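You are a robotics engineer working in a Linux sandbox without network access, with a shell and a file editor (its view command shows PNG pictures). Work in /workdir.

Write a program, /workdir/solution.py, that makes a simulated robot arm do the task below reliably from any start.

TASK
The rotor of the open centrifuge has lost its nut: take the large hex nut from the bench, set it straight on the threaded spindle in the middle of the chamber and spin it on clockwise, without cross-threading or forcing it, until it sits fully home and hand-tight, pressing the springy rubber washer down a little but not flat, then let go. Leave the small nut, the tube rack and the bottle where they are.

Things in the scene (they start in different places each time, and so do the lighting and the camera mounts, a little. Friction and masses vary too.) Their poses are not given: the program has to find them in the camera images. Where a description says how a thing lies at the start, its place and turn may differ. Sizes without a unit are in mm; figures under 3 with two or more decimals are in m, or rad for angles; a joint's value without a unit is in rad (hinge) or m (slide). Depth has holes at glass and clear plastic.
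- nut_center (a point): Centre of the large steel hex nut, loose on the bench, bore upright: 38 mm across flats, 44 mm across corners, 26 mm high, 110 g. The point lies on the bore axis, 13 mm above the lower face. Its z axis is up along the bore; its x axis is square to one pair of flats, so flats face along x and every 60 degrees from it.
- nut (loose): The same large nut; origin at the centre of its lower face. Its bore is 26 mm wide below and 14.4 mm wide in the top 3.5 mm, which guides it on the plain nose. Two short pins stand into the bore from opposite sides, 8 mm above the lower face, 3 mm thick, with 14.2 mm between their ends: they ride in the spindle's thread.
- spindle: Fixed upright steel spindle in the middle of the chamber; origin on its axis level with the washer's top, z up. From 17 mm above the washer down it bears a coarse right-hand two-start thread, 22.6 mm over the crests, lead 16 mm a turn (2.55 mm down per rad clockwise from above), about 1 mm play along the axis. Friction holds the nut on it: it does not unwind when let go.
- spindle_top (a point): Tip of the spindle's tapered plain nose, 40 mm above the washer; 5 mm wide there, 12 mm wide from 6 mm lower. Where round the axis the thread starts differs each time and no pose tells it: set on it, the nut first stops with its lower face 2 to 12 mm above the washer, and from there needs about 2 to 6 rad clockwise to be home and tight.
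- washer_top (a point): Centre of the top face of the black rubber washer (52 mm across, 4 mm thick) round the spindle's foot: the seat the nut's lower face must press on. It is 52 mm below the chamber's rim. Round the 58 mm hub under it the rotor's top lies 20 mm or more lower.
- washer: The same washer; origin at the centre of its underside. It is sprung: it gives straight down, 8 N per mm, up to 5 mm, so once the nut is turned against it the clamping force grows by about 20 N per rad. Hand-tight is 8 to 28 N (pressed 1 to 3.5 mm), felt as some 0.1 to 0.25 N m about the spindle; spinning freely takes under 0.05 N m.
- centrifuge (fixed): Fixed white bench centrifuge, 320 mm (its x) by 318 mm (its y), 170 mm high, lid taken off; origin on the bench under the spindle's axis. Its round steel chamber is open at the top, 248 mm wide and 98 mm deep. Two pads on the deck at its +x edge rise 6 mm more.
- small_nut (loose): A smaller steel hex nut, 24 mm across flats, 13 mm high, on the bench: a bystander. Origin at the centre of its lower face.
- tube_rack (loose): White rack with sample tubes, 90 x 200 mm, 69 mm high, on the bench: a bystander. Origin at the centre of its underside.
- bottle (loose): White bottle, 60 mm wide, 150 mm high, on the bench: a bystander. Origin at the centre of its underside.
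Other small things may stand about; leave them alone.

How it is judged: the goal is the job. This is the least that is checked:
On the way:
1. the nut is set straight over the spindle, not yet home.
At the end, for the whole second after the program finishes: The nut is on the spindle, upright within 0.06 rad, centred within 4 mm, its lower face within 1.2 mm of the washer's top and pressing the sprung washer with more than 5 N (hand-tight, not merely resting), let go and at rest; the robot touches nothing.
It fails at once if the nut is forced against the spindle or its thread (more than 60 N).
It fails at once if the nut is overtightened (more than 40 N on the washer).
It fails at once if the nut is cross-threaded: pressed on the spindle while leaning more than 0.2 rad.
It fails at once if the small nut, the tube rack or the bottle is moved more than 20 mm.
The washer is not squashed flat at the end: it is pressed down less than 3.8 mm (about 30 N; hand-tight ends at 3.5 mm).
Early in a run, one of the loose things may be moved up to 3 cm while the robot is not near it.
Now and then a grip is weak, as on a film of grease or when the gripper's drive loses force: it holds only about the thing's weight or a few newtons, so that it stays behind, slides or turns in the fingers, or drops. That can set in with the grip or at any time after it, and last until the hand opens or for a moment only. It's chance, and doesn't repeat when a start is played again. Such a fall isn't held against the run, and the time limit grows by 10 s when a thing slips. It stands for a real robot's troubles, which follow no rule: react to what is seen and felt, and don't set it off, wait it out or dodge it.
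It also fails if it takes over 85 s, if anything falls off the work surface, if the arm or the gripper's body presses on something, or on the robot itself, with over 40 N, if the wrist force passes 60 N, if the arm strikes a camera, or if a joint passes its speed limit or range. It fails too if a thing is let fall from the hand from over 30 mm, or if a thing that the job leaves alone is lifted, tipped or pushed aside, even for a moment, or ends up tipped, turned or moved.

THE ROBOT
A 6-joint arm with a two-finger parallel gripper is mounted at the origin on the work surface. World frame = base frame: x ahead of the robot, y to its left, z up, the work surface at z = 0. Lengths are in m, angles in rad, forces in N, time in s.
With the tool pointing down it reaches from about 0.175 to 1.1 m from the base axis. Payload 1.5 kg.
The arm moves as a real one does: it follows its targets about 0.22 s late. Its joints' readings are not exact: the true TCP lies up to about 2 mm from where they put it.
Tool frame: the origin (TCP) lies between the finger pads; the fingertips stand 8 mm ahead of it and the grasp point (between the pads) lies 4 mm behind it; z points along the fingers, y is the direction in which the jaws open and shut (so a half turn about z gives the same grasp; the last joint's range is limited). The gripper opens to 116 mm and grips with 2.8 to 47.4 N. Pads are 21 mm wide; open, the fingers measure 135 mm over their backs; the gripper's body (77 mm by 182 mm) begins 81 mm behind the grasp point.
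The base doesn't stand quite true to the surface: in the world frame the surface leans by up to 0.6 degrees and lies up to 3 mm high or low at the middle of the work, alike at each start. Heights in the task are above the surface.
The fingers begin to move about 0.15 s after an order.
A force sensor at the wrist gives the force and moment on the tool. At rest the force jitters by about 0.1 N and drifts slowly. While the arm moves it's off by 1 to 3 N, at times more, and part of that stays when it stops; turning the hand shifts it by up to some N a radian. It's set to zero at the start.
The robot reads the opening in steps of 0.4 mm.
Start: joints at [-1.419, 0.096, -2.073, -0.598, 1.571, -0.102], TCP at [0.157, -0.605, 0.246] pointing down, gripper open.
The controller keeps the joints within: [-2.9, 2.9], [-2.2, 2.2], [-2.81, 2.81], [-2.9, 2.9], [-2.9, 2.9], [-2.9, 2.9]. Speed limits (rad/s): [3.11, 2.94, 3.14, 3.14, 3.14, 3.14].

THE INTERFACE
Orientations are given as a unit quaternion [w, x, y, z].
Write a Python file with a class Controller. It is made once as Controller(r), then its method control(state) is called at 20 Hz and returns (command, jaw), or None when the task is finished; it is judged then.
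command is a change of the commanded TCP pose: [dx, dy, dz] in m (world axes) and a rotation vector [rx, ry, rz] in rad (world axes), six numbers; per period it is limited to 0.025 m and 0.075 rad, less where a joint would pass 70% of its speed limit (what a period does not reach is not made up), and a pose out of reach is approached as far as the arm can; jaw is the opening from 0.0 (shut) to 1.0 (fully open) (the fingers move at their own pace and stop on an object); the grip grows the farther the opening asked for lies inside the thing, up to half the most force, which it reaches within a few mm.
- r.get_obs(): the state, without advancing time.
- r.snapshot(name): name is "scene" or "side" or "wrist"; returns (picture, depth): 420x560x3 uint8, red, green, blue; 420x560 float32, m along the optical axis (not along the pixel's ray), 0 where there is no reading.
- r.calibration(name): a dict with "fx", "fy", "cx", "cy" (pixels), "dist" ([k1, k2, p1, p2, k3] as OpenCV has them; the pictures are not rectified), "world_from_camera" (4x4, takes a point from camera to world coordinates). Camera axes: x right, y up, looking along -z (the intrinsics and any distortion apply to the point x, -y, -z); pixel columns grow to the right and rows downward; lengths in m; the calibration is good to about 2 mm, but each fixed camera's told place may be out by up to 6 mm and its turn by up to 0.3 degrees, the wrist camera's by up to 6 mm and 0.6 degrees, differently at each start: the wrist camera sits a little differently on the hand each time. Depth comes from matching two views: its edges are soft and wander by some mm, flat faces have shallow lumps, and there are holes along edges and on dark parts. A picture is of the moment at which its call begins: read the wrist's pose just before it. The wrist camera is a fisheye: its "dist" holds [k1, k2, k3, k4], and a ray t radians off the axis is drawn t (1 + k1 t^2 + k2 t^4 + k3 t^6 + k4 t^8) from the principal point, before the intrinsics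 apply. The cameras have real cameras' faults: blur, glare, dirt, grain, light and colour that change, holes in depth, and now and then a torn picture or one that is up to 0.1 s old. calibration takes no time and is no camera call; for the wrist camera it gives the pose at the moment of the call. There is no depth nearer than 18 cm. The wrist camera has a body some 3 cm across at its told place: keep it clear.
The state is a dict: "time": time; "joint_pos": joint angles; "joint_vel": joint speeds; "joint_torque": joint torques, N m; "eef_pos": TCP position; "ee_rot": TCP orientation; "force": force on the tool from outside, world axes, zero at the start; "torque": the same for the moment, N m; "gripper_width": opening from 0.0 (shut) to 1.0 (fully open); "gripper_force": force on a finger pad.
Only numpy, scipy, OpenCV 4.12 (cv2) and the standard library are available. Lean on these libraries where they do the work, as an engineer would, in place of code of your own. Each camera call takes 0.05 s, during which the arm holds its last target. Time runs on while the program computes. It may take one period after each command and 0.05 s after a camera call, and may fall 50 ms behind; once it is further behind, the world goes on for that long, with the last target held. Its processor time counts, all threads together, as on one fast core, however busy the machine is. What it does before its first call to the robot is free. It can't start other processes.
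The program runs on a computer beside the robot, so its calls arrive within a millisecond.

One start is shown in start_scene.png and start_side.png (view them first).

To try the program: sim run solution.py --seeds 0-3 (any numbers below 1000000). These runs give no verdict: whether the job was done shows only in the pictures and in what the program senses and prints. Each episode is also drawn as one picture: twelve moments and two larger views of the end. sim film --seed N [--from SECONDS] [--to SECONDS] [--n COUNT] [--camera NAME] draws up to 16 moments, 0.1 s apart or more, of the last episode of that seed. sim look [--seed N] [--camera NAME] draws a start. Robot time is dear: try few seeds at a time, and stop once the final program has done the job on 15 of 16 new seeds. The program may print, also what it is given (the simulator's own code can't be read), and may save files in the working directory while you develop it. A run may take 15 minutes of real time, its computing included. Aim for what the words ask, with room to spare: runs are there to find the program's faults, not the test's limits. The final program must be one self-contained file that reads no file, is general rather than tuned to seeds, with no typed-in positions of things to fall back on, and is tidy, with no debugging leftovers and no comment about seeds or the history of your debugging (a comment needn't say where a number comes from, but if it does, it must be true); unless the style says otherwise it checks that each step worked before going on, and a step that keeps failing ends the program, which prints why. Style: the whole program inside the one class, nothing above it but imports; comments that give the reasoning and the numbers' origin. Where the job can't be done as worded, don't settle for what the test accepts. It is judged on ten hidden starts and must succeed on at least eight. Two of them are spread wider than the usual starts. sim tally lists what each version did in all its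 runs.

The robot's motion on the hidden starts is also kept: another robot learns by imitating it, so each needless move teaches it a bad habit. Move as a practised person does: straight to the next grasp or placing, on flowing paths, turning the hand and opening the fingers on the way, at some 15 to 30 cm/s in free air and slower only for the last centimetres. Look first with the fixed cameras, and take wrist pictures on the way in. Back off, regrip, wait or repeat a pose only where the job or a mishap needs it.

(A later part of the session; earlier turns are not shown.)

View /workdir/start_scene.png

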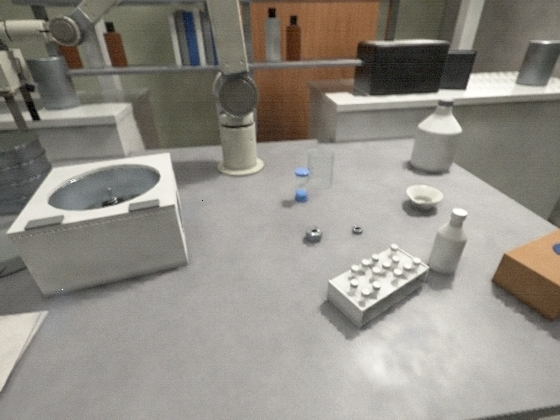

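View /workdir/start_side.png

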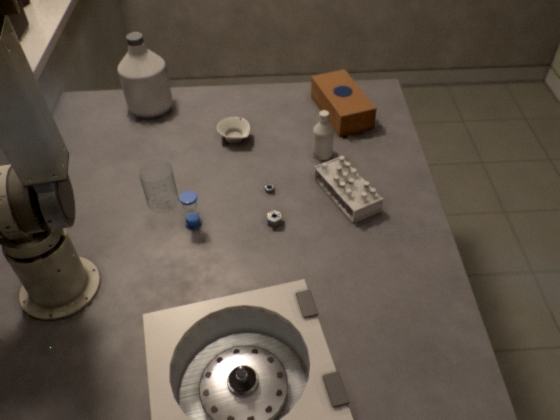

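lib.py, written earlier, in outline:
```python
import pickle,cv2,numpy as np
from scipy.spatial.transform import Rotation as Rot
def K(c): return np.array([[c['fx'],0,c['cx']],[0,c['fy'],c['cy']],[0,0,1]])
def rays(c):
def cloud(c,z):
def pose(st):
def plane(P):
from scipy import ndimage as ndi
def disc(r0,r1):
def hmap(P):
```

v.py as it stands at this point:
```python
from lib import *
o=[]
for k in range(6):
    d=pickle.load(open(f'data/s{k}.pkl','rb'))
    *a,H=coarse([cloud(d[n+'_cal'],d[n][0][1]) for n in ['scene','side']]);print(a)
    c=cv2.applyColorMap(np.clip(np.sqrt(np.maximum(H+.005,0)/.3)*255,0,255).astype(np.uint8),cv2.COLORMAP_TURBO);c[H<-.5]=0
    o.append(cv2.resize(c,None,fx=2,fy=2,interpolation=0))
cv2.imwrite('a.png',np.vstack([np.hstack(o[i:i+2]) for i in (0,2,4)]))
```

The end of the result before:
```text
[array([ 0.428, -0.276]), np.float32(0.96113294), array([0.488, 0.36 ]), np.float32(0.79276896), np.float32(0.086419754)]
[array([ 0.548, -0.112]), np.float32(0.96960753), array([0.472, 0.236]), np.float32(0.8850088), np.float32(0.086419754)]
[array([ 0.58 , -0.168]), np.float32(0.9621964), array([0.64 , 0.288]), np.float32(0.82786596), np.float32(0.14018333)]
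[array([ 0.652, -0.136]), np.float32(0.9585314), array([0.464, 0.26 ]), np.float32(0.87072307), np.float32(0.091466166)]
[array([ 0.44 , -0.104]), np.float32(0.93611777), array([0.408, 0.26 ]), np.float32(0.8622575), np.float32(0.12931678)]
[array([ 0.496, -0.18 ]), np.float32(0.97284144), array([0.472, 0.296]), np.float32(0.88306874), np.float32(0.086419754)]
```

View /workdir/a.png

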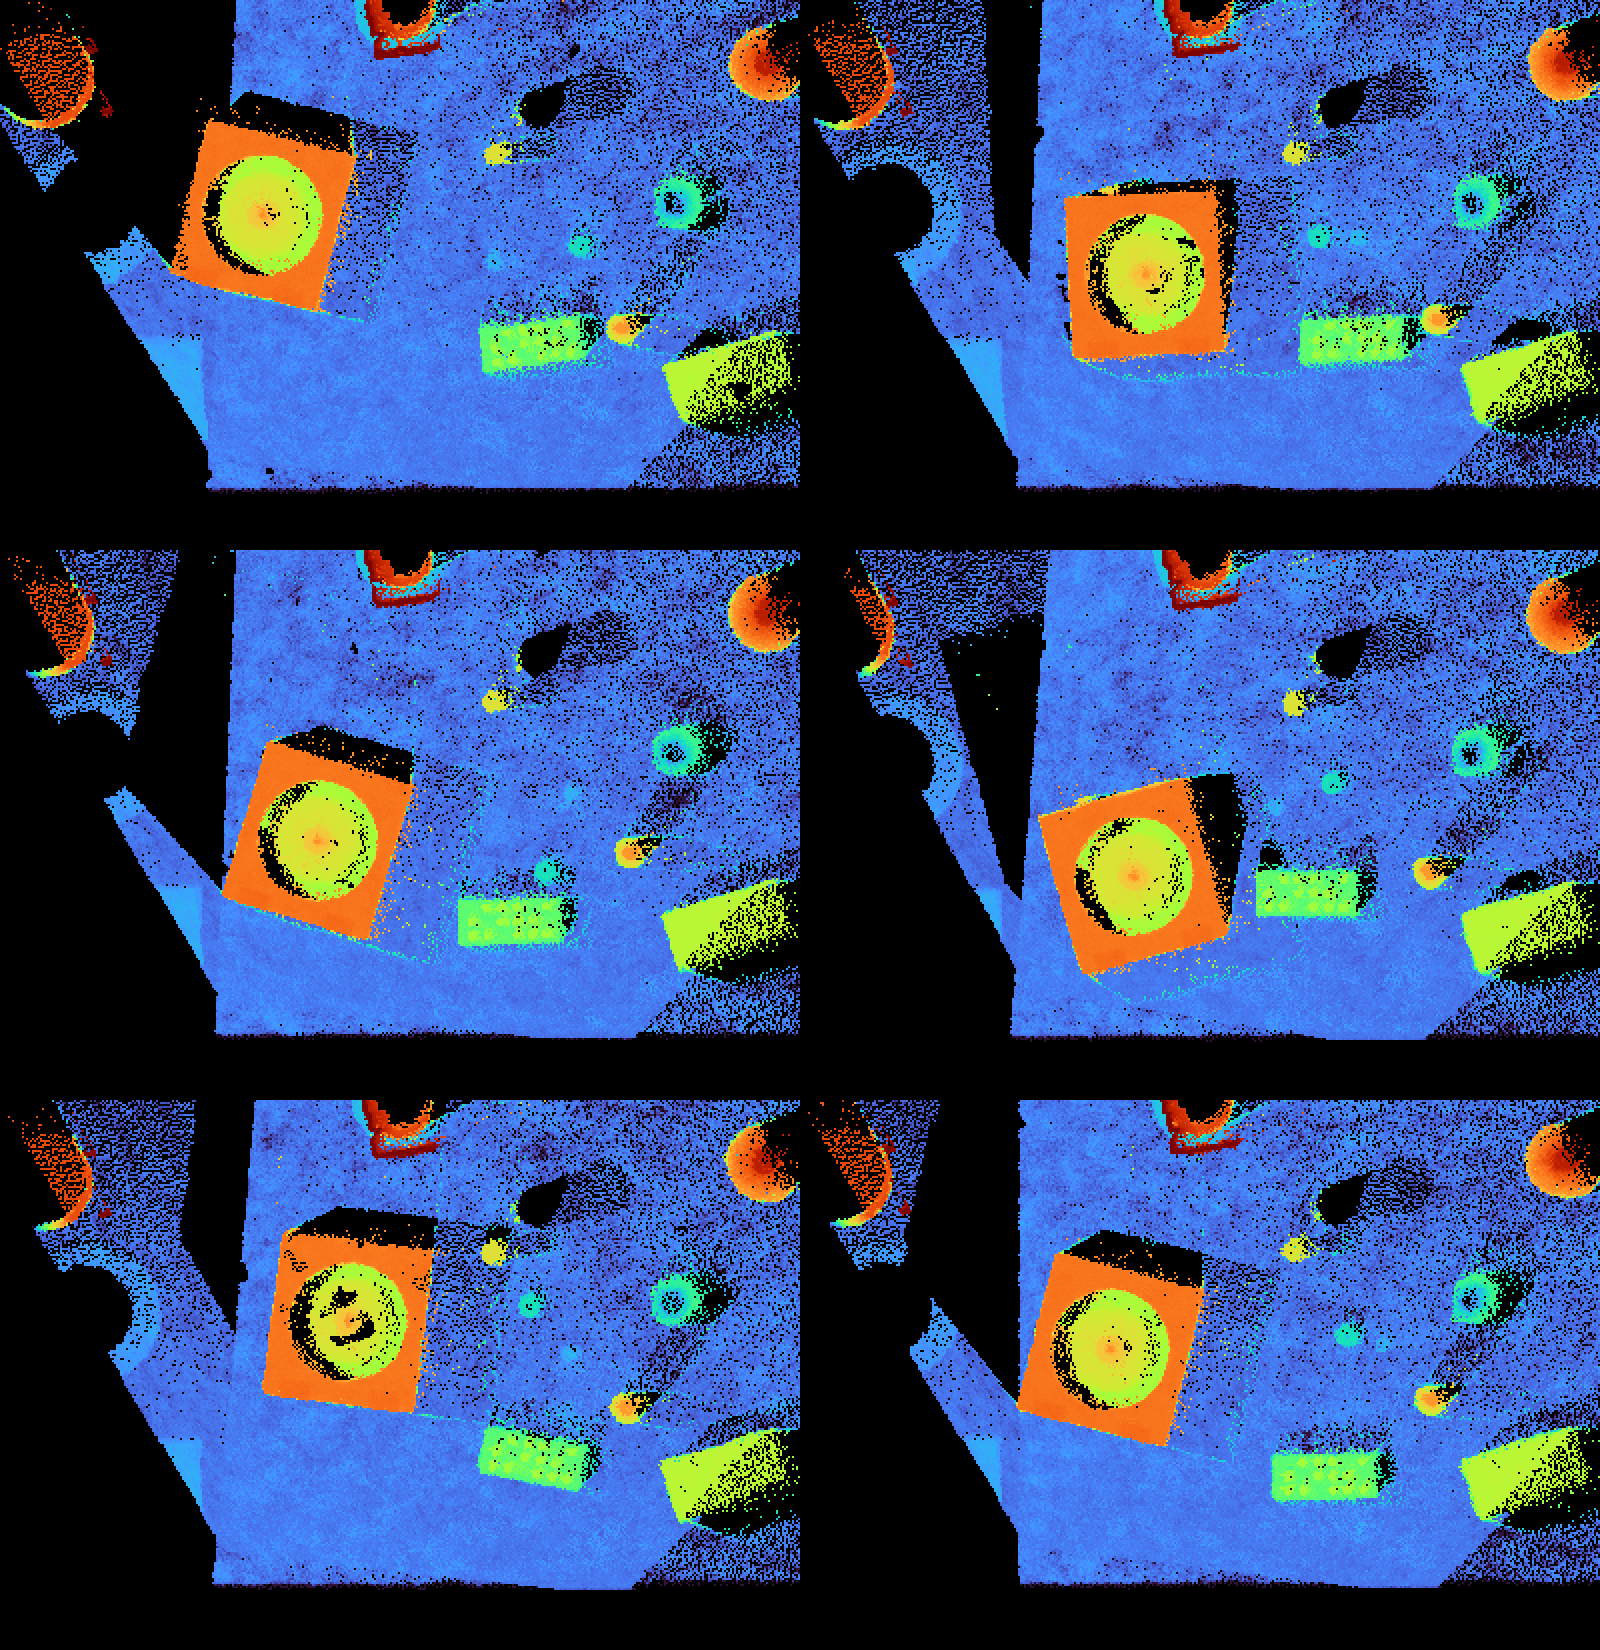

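```bash
cd /workdir; (cat lib.py; cat <<'E'
class Controller:
    def __init__(s,r):
        s.r=r;s.g=s.run();s.log=[];s.pics=[];s.jaw=1.0
    def control(s,st):
        s.st=st;s.log.append((st,getattr(s,'p',None),getattr(s,'psi',None),s.jaw))
        return next(s.g,None)
    def pic(s,tag):
        st=s.r.get_obs();c=s.r.calibration('wrist');s.pics.append((tag,st,c,*s.r.snapshot('wrist')))
    def go(s,p,psi,T,tag=None,every=4):
        p0,a0=s.p.copy(),s.psi;t0=s.r.get_obs()['time'];k=0
        while True:
            if tag and k%every==0:s.pic(tag)
            k+=1
            u=min(1,(s.r.get_obs()['time']-t0+.05)/T);w=u*u*(3-2*u)
            d=p0+(np.array(p)-p0)*w-s.p;a=np.clip(a0+(psi-a0)*w-s.psi,-.07,.07)
            d*=min(1,.024/max(np.linalg.norm(d),1e-9))
            s.p+=d;s.psi+=a
            yield np.r_[d,0,0,a],s.jaw
            if u>=1 and abs(psi-s.psi)<1e-6 and np.linalg.norm(p-s.p)<1e-6:break
    def wait(s,n):
        for _ in range(n): yield np.zeros(6),s.jaw
    def run(s):
        r=s.r;s.p=s.st['eef_pos'].copy();q=s.st['joint_pos'];s.psi=q[0]-q[5]
        fx={n:(r.calibration(n),*r.snapshot(n)) for n in ['scene','side']}
        c,_,n,*_=coarse([cloud(v[0],v[2]) for v in fx.values()])
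        s.pic('start')
        q1=np.arctan2(c[1],c[0])-np.arcsin(.064/np.hypot(*c))
        yield from s.go([*c,.26],q1+0,2.5,'in')
        yield from s.wait(12);s.pic('hi')
        yield from s.go([*c,.21],q1+2.75,3)
        yield from s.wait(12);s.pic('yaw')
        for a in (1.4,0,-1.4,-2.75):
            yield from s.go([*c,.21],q1+a,1.6)
            yield from s.wait(12);s.pic('yaw')
        s.jaw=.55
        yield from s.go([*c,.21],q1+2.75,6)
        yield from s.wait(12);s.pic('yaw')
        yield from s.go([*n,.22],q1+2.75,2.2,'tonut')
        yield from s.go([*n,.11],q1+2.75,1.2,'down',3)
        yield from s.wait(12);s.pic('low');s.jaw=.33
        yield from s.wait(15);s.pic('low')
        pickle.dump(dict(log=s.log,pics=s.pics,fx=fx,c=c,n=n),open('data/p_%d.pkl'%(c[0]*1000),'wb'))
E
) > probe.py; sim run probe.py --seeds 1-2; ls data pics
```

```text
seed 1: ran (29.17 s, 0.12 s of it while the program computed)
  peaks (forces smoothed over 0.04 s; joint_speed as a share of its limit): {'wrist_N': 0.89, 'joint_speed': 0.44}
seed 2: ran (29.06 s, 0.21 s of it while the program computed)
  peaks (forces smoothed over 0.04 s; joint_speed as a share of its limit): {'wrist_N': 1.11, 'joint_speed': 0.44}
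seed 1 drawn, picture: /workdir/pics/film_8_1.png
seed 2 drawn, picture: /workdir/pics/film_8_2.png
2 run
data:
p_428.pkl
p_652.pkl
s0.pkl
s1.pkl
s2.pkl
s3.pkl
s4.pkl
s5.pkl

pics:
film_8_1.png
film_8_2.png
```

```bash
cd /workdir; cat > plot.py <<'E'
import cv2,numpy as np
def plot(t,rows,fn='a.png',W=1500,h=170):
    im=np.full((h*len(rows),W,3),255,np.uint8);t=np.array(t)
    cols=[(0,0,220),(0,150,0),(220,0,0),(0,140,220),(160,0,160),(0,0,0)]
    X=70+(t-t[0])/(t[-1]-t[0])*(W-80)
    for k,(name,y) in enumerate(rows):
        y=np.array(y,float).reshape(len(t),-1);lo,hi=np.nanmin(y),np.nanmax(y)+1e-9
        Y=lambda v:k*h+h-14-(v-lo)/(hi-lo)*(h-28)
        for v in np.linspace(lo,hi,5):
            cv2.line(im,(70,int(Y(v))),(W,int(Y(v))),(225,225,225));cv2.putText(im,'%.3f'%v,(0,int(Y(v))+4),0,.4,(0,0,0))
        for tt in range(int(t[0])+1,int(t[-1])+1):
            x=int(np.interp(tt,t,X));cv2.line(im,(x,k*h+10),(x,k*h+h-10),(235,235,235));cv2.putText(im,str(tt),(x-5,k*h+h-2),0,.33,(0,0,0))
        for j in range(y.shape[1]): cv2.polylines(im,[np.c_[X,np.nan_to_num(Y(y[:,j]))].astype(np.int32)],False,cols[j],1,cv2.LINE_AA)
        cv2.putText(im,name,(80,k*h+14),0,.5,(0,0,0))
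    cv2.imwrite(fn,im)
E
cat > v.py <<'E'
from lib import *;from plot import plot
for f,fn in (('428','a.png'),('652','b.png')):
    d=pickle.load(open(f'data/p_{f}.pkl','rb'));L=d['log'][1:]
    g=lambda k:np.array([l[0][k] for l in L]);t=g('time')
    plot(t,[('q6',g('joint_pos')[:,5]),('pos',g('eef_pos')),('err',np.array([l[1] for l in L])-g('eef_pos')),('F',g('force')),('M',g('torque')),('Mz',g('torque')[:,2]),('tau6',g('joint_torque')[:,5]),('w',g('gripper_width'))],fn)
    print([(i,p[0]) for i,p in enumerate(d['pics'])])
    print(L[-1][1]-L[-1][0]['eef_pos'],L[-1][0]['ee_rot'])
d=pickle.load(open(f'data/p_428.pkl','rb'))
P=d['pics'];idx=[i for i,p in enumerate(P) if p[0] in('hi','yaw','low')]+[5,8,len(P)-4]
im=[cv2.resize(P[i][3][30:300,100:460,::-1],None,fx=1.5,fy=1.5,interpolation=cv2.INTER_CUBIC) for i in idx]
cv2.imwrite('c.png',np.vstack([np.hstack(im[i:i+3]) for i in (0,3,6,9)]))
E
python3 v.py
```

View /workdir/a.png

View /workdir/b.png

View /workdir/c.png

```text
[(0, 'start'), (1, 'in'), (2, 'in'), (3, 'in'), (4, 'in'), (5, 'in'), (6, 'in'), (7, 'in'), (8, 'in'), (9, 'in'), (10, 'in'), (11, 'hi'), (12, 'yaw'), (13, 'yaw'), (14, 'yaw'), (15, 'yaw'), (16, 'yaw'), (17, 'yaw'), (18, 'tonut'), (19, 'tonut'), (20, 'tonut'), (21, 'tonut'), (22, 'tonut'), (23, 'tonut'), (24, 'tonut'), (25, 'tonut'), (26, 'tonut'), (27, 'down'), (28, 'down'), (29, 'down'), (30, 'down'), (31, 'down'), (32, 'down'), (33, 'low'), (34, 'low')]
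[ 0.0001082   0.00019792 -0.00082841] [1.50956679e-05 5.18369774e-01 8.55156580e-01 3.40195217e-05]
[(0, 'start'), (1, 'in'), (2, 'in'), (3, 'in'), (4, 'in'), (5, 'in'), (6, 'in'), (7, 'in'), (8, 'in'), (9, 'in'), (10, 'in'), (11, 'in'), (12, 'hi'), (13, 'yaw'), (14, 'yaw'), (15, 'yaw'), (16, 'yaw'), (17, 'yaw'), (18, 'yaw'), (19, 'tonut'), (20, 'tonut'), (21, 'tonut'), (22, 'tonut'), (23, 'tonut'), (24, 'tonut'), (25, 'tonut'), (26, 'tonut'), (27, 'tonut'), (28, 'down'), (29, 'down'), (30, 'down'), (31, 'down'), (32, 'down'), (33, 'down'), (34, 'down'), (35, 'low'), (36, 'low')]
[ 7.30853152e-05  2.74351387e-04 -7.74989967e-04] [-3.35611115e-05  3.39679365e-01  9.40541295e-01 -6.44604922e-06]
```

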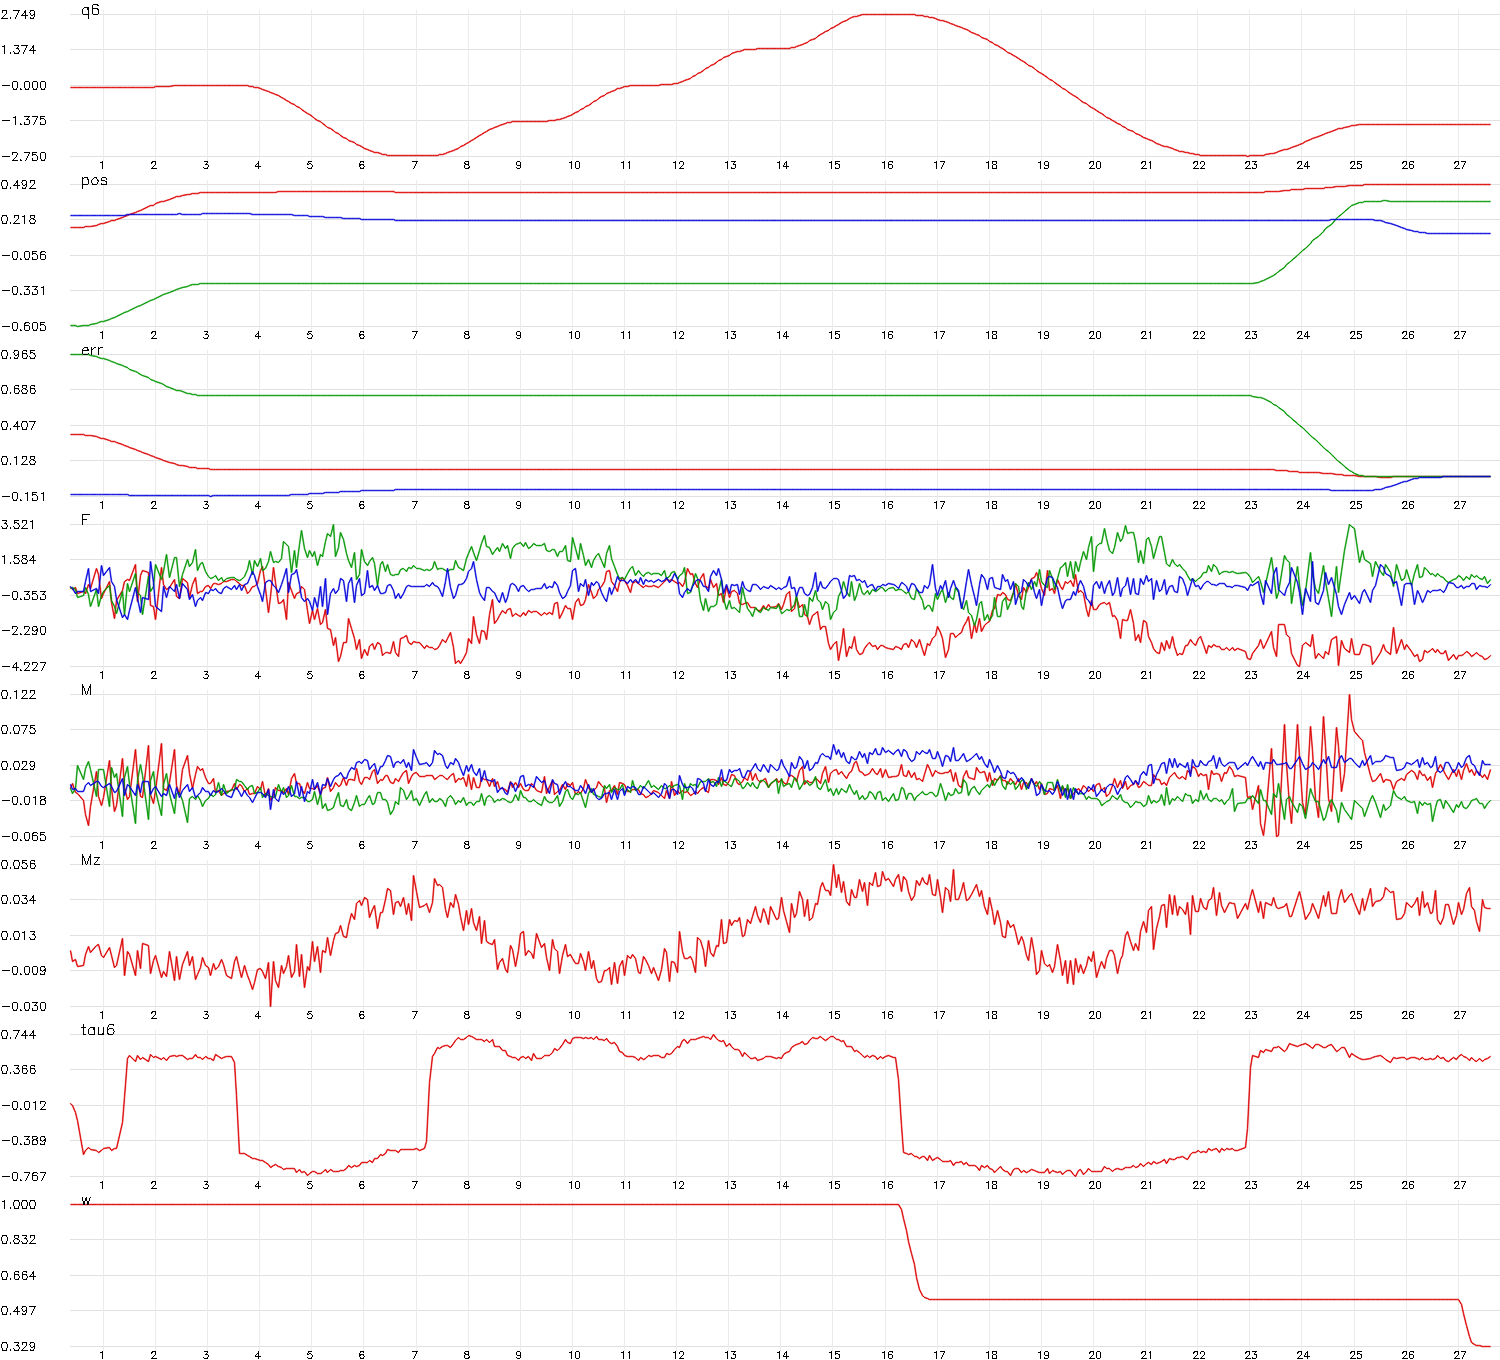

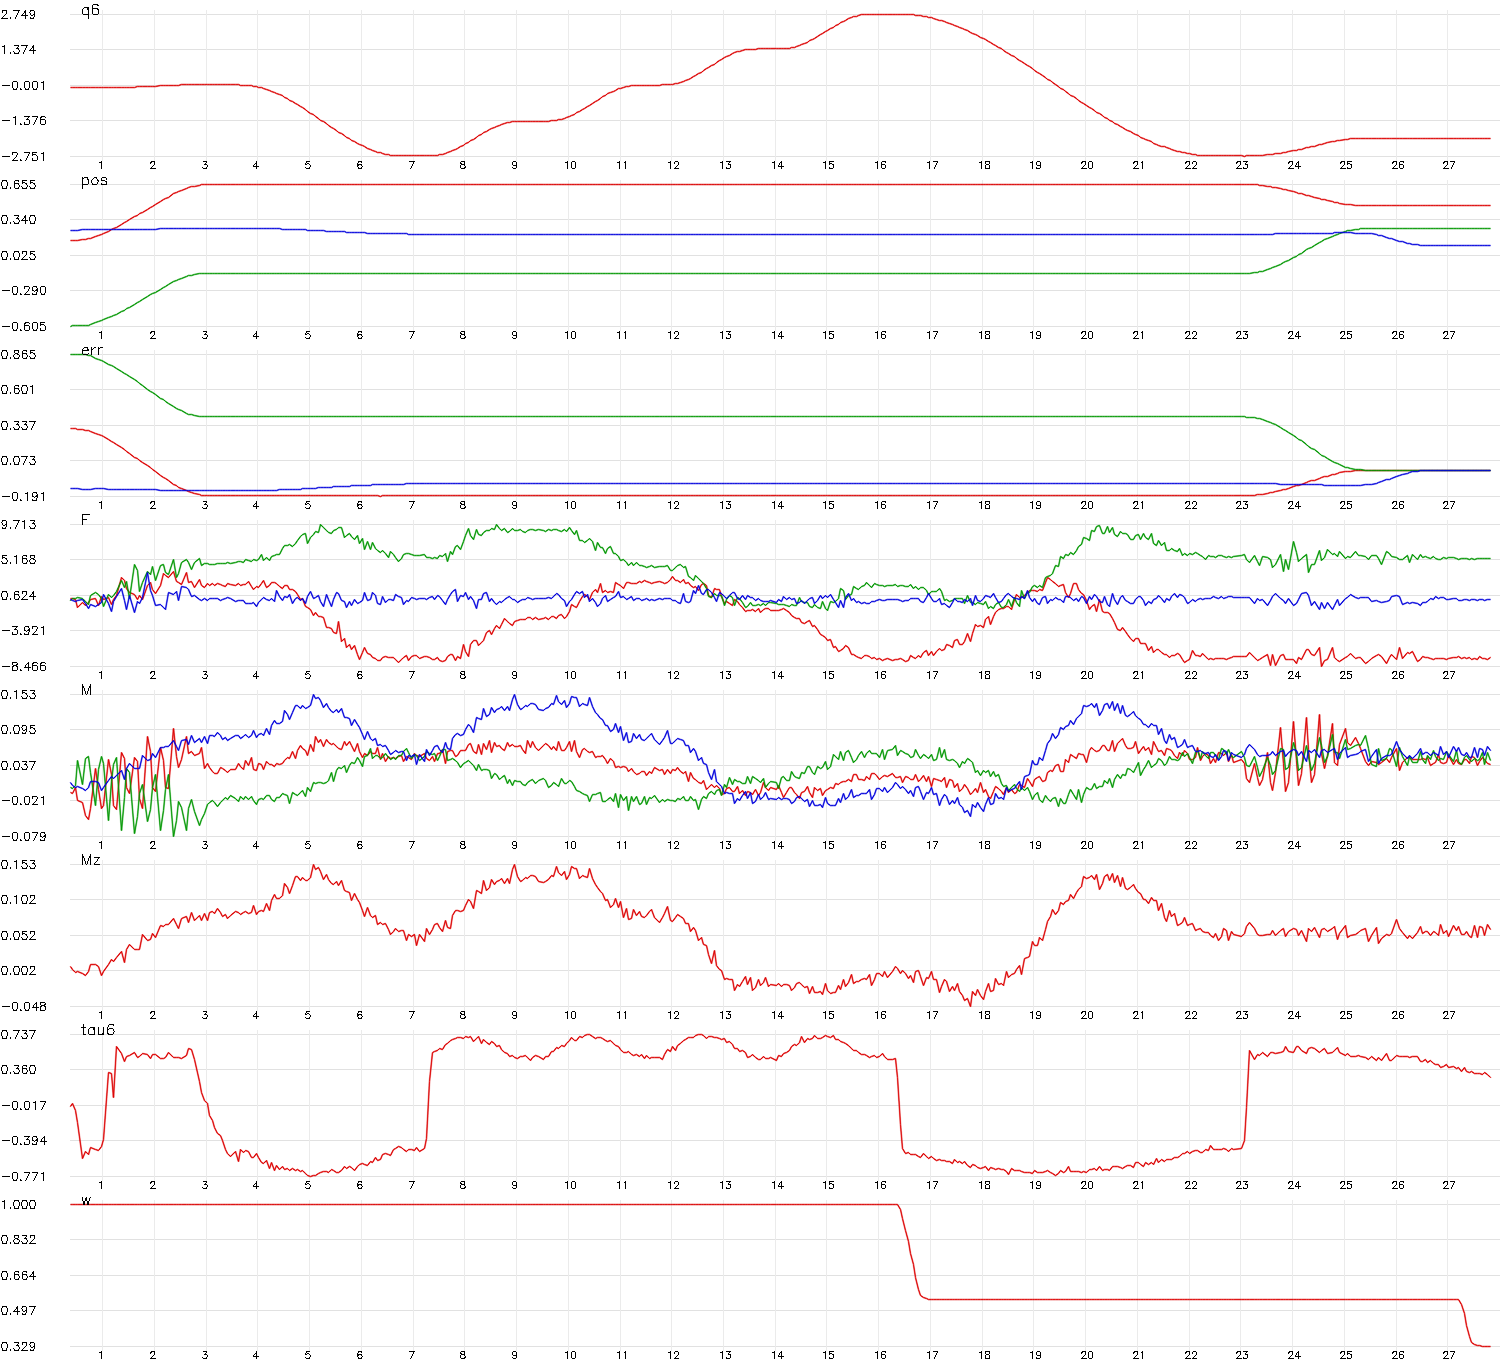

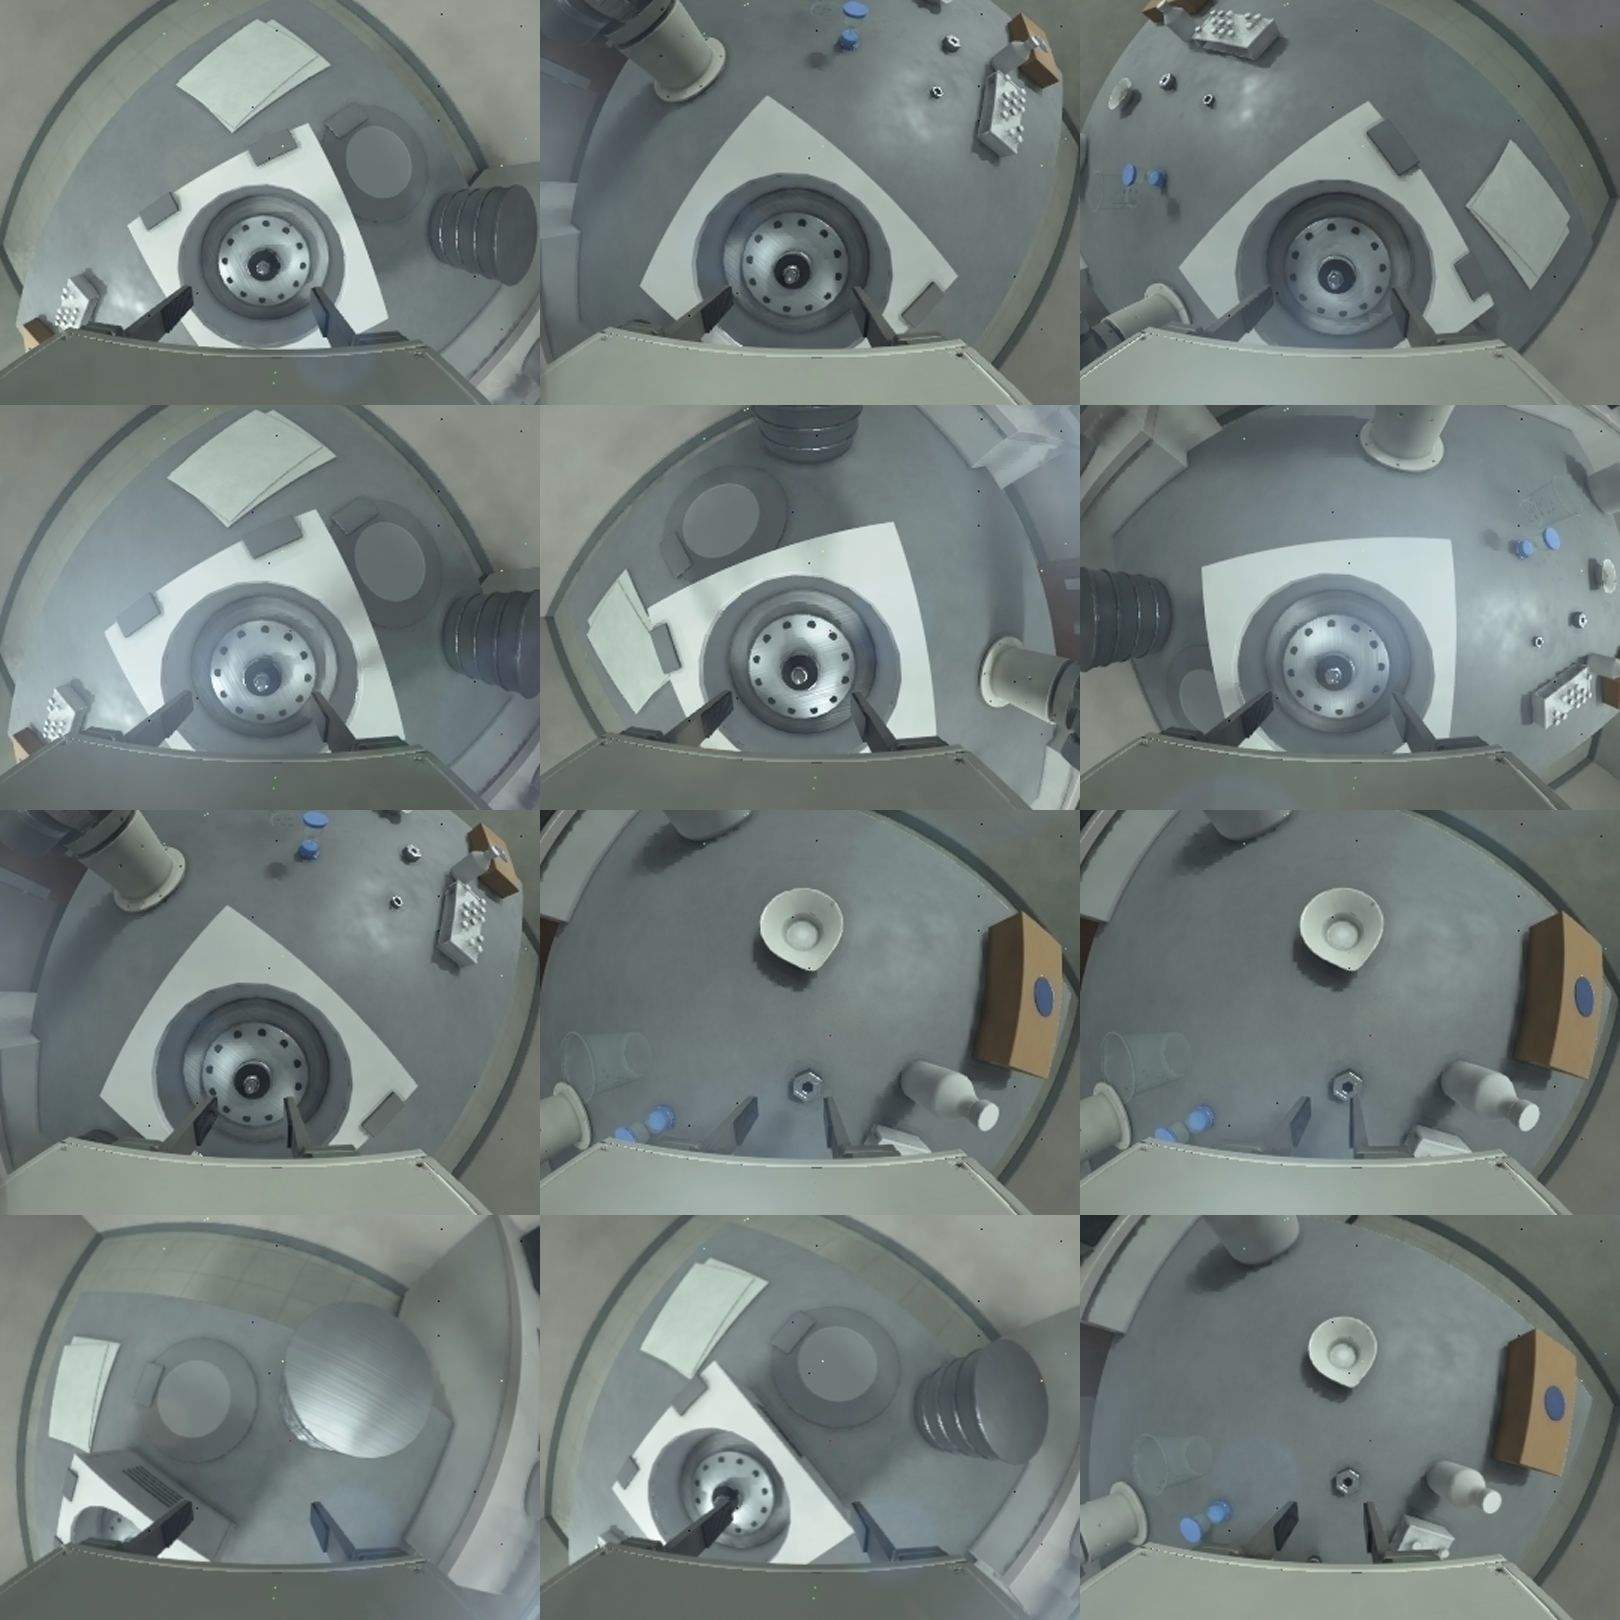

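```bash
cd /workdir; cat >> lib.py <<'E'
from scipy.optimize import least_squares
def proj(c,T,P):
    q=(P.reshape(-1,3)-T[:3,3])@T[:3,:3]
    n=np.c_[q[:,0],-q[:,1]]/np.maximum(-q[:,2:],1e-3)
    return cv2.fisheye.distortPoints(n[:,None],K(c),c['dist']).reshape(*P.shape[:-1],2)
def unproj(c,uv):
    q=cv2.fisheye.undistortPoints(uv.reshape(-1,1,2).astype(float),K(c),c['dist'])[:,0]
    return np.c_[q[:,0],-q[:,1],-np.ones(len(q))]
def samp(g,uv): return cv2.remap(g,uv[...,0].astype(np.float32),uv[...,1].astype(np.float32),cv2.INTER_CUBIC)
def gray(im): return cv2.cvtColor(im,cv2.COLOR_RGB2GRAY).astype(np.float32)
def rim_edges(c,T,g,ctr,nrm,span,R=.1245):
    a=np.linspace(0,2*np.pi,120,endpoint=False);r=R+np.arange(-span,span+1e-6,.0005)
    d=np.c_[np.cos(a),np.sin(a)];d=np.c_[d,d@nrm]
    uv=proj(c,T,ctr+d[:,None]*r[None,:,None]);p=samp(g,uv)
    e=ndi.gaussian_filter1d(p,2,axis=1,order=1,mode='nearest');k=e[:,1:-1].argmax(1)+1;i=np.arange(len(a))
    e0,e1,e2=e[i,k-1],e[i,k],e[i,k+1];f=np.clip(.5*(e0-e2)/(e0-2*e1+e2-1e-9),-1,1)
    u=proj(c,T,ctr+d*(r[k]+f*.0005)[:,None]);ok=(e1>1.5)&(k>1)&(k<len(r)-2)&(u[:,1]<245)
    return unproj(c,u[ok])
def rim_res(D,T,ctr,nrm,R=.1245):
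    W=D@T[:3,:3].T;n=np.r_[-nrm,1];t=((ctr-T[:3,3])@n)/(W@n);Q=T[:3,3]+W*t[:,None]-ctr
    return np.linalg.norm(Q,axis=1)-R
def rim_fit(c,T,g,ctr,nrm):
    for span in (.02,.008,.004):
        D=rim_edges(c,T,g,ctr,nrm,span)
        if len(D)<15:return None
        s=least_squares(lambda x:rim_res(D,T,x,nrm)*1e3,ctr,loss='cauchy',f_scale=span*100,x_scale=1e-3);ctr=s.x
    ok=np.abs(s.fun)<1.5
    return ctr,D[ok],np.std(s.fun[ok])
def mount(x):
    M=np.eye(4);M[:3,:3]=Rot.from_rotvec(x[3:6]).as_matrix();M[:3,3]=x[:3];return M
E
cat > v.py <<'E'
from lib import *
import time
np.set_printoptions(precision=2,suppress=True,linewidth=150)
RY=None
for f in ('428','652'):
    d=pickle.load(open(f'data/p_{f}.pkl','rb'));P=d['pics'];nrm=np.array([.003,.0105])
    X0_=np.linalg.inv(pose(P[0][1]))@P[0][2]['world_from_camera']
    def cam(st,x):
        X=X0_.copy();X[:3,3]+=x[:3];X[:3,:3]=Rot.from_rotvec(x[3:6]).as_matrix()@X[:3,:3];return pose(st)@X
    obs=[]
    for tag,st,c,im,z in P:
        if tag in('hi','yaw'):
            o=rim_fit(c,c['world_from_camera'],gray(im),np.r_[d['c'],.168],nrm);print(tag,o[0]*1e3,len(o[1]),o[2]);obs.append((st,o[1]))
    def res(x): return np.concatenate([rim_res(D,cam(st,x),x[6:9],x[9:11],.1245)*2e3 for st,D in obs]+[x[:3]/.004,x[3:6]/.006])
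    s=least_squares(res,np.r_[np.zeros(6),d['c'],.168,nrm],x_scale=1e-3);x=s.x;print('BA',x*1e3,np.std(s.fun)/2,np.sqrt(np.diag(np.linalg.inv(s.jac.T@s.jac)))*1e3)
    np.save(f'data/x_{f}.npy',x)
    if RY is None:RY=rays(P[0][2])
    for i,(tag,st,c,im,z) in enumerate(P):
        T=cam(st,x);o=rim_fit(c,T,gray(im),x[6:9],x[9:11])
        Q=(RY*z[...,None])[z>0]@T[:3,:3].T+T[:3,3];Q=Q[np.linalg.norm(Q[:,:2]-T[:2,3],axis=1)<.35]
        try:w,sd=plane(Q)
        except: w,sd=np.zeros(3),0
        dk=Q[(np.abs(Q[:,2]-x[8])<.008)&(np.abs(np.linalg.norm(Q[:,:2]-x[6:8],axis=1)-.14)<.01)]
        print(i,tag,st['eef_pos']*1e3,np.abs(st['joint_vel']).max().round(2),'rim',None if o is None else ((o[0]-x[6:9])*1e3,len(o[1])),'plane',w[:2]*1e3,(w@[.5,0,1]*1e3).round(1),round(sd*1e3,1),'deck',np.median(dk[:,2]-x[8]).round(4)*1e3 if len(dk) else None)
E
python3 v.py
```

```bash
cd /workdir; cat > v2.py <<'E'
from lib import *
o=[]
for f in ('428','652'):
    d=pickle.load(open(f'data/p_{f}.pkl','rb'));P=d['pics']
    for i in (-2,-1,17): o.append(cv2.resize(P[i][3][180:280,225:335,::-1],None,fx=5,fy=5,interpolation=cv2.INTER_CUBIC))
b=[]
for f in ('428','652'):
    d=pickle.load(open(f'data/p_{f}.pkl','rb'));P=d['pics']
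    b.append(cv2.resize(np.mean([p[3][190:300,115:445,::-1] for p in P[:12]],0).astype(np.uint8),None,fx=5,fy=5,interpolation=cv2.INTER_CUBIC))
cv2.imwrite('a.png',np.vstack([np.hstack(o[:3]),np.hstack(o[3:])]));cv2.imwrite('b.png',np.vstack(b))
E
python3 v2.py
```

View /workdir/a.png

View /workdir/b.png

```text
hi [ 418.44 -276.49  154.66] 75 0.5253822608295944
yaw [ 424.77 -283.07  159.47] 72 0.3694180987114434
yaw [ 419.16 -283.56  159.5 ] 69 0.31872737383592264
yaw [ 419.62 -276.04  154.18] 70 0.5666463672046661
yaw [ 421.   -272.8   154.07] 64 0.5937298614234008
yaw [ 426.11 -277.08  152.04] 60 0.6001747977613713
yaw [ 424.78 -282.89  159.13] 78 0.3903513414975591
BA [   4.61   -0.32    1.53    3.38    0.19    0.86  423.78 -278.85  154.96  -38.72   35.43] 1.4624563347500819 [0.52 0.62 4.   1.55 1.86 5.96 0.11 0.1  4.   1.97 1.87]
Traceback (most recent call last):
  File "/workdir/v.py", line 19, in <module>
    T=cam(st,x);o=rim_fit(c,T,gray(im),x[6:9],x[9:11])
                  ~~~~~~~^^^^^^^^^^^^^^^^^^^^^^^^^^^^^
  File "/workdir/lib.py", line 67, in rim_fit
    D=rim_edges(c,T,g,ctr,nrm,span)
  File "/workdir/lib.py", line 61, in rim_edges
    return unproj(c,u[ok])
  File "/workdir/lib.py", line 50, in unproj
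    q=cv2.fisheye.undistortPoints(uv.reshape(-1,1,2).astype(float),K(c),c['dist'])[:,0]
      ~~~~~~~~~~~~~~~~~~~~~~~~~~~~~~~~~~~~~~~~~~~~~~~~~~~~~~~~~~~~~~~~~~~~~~~~~~~~^^^^^
TypeError: 'NoneType' object is not subscriptable
```

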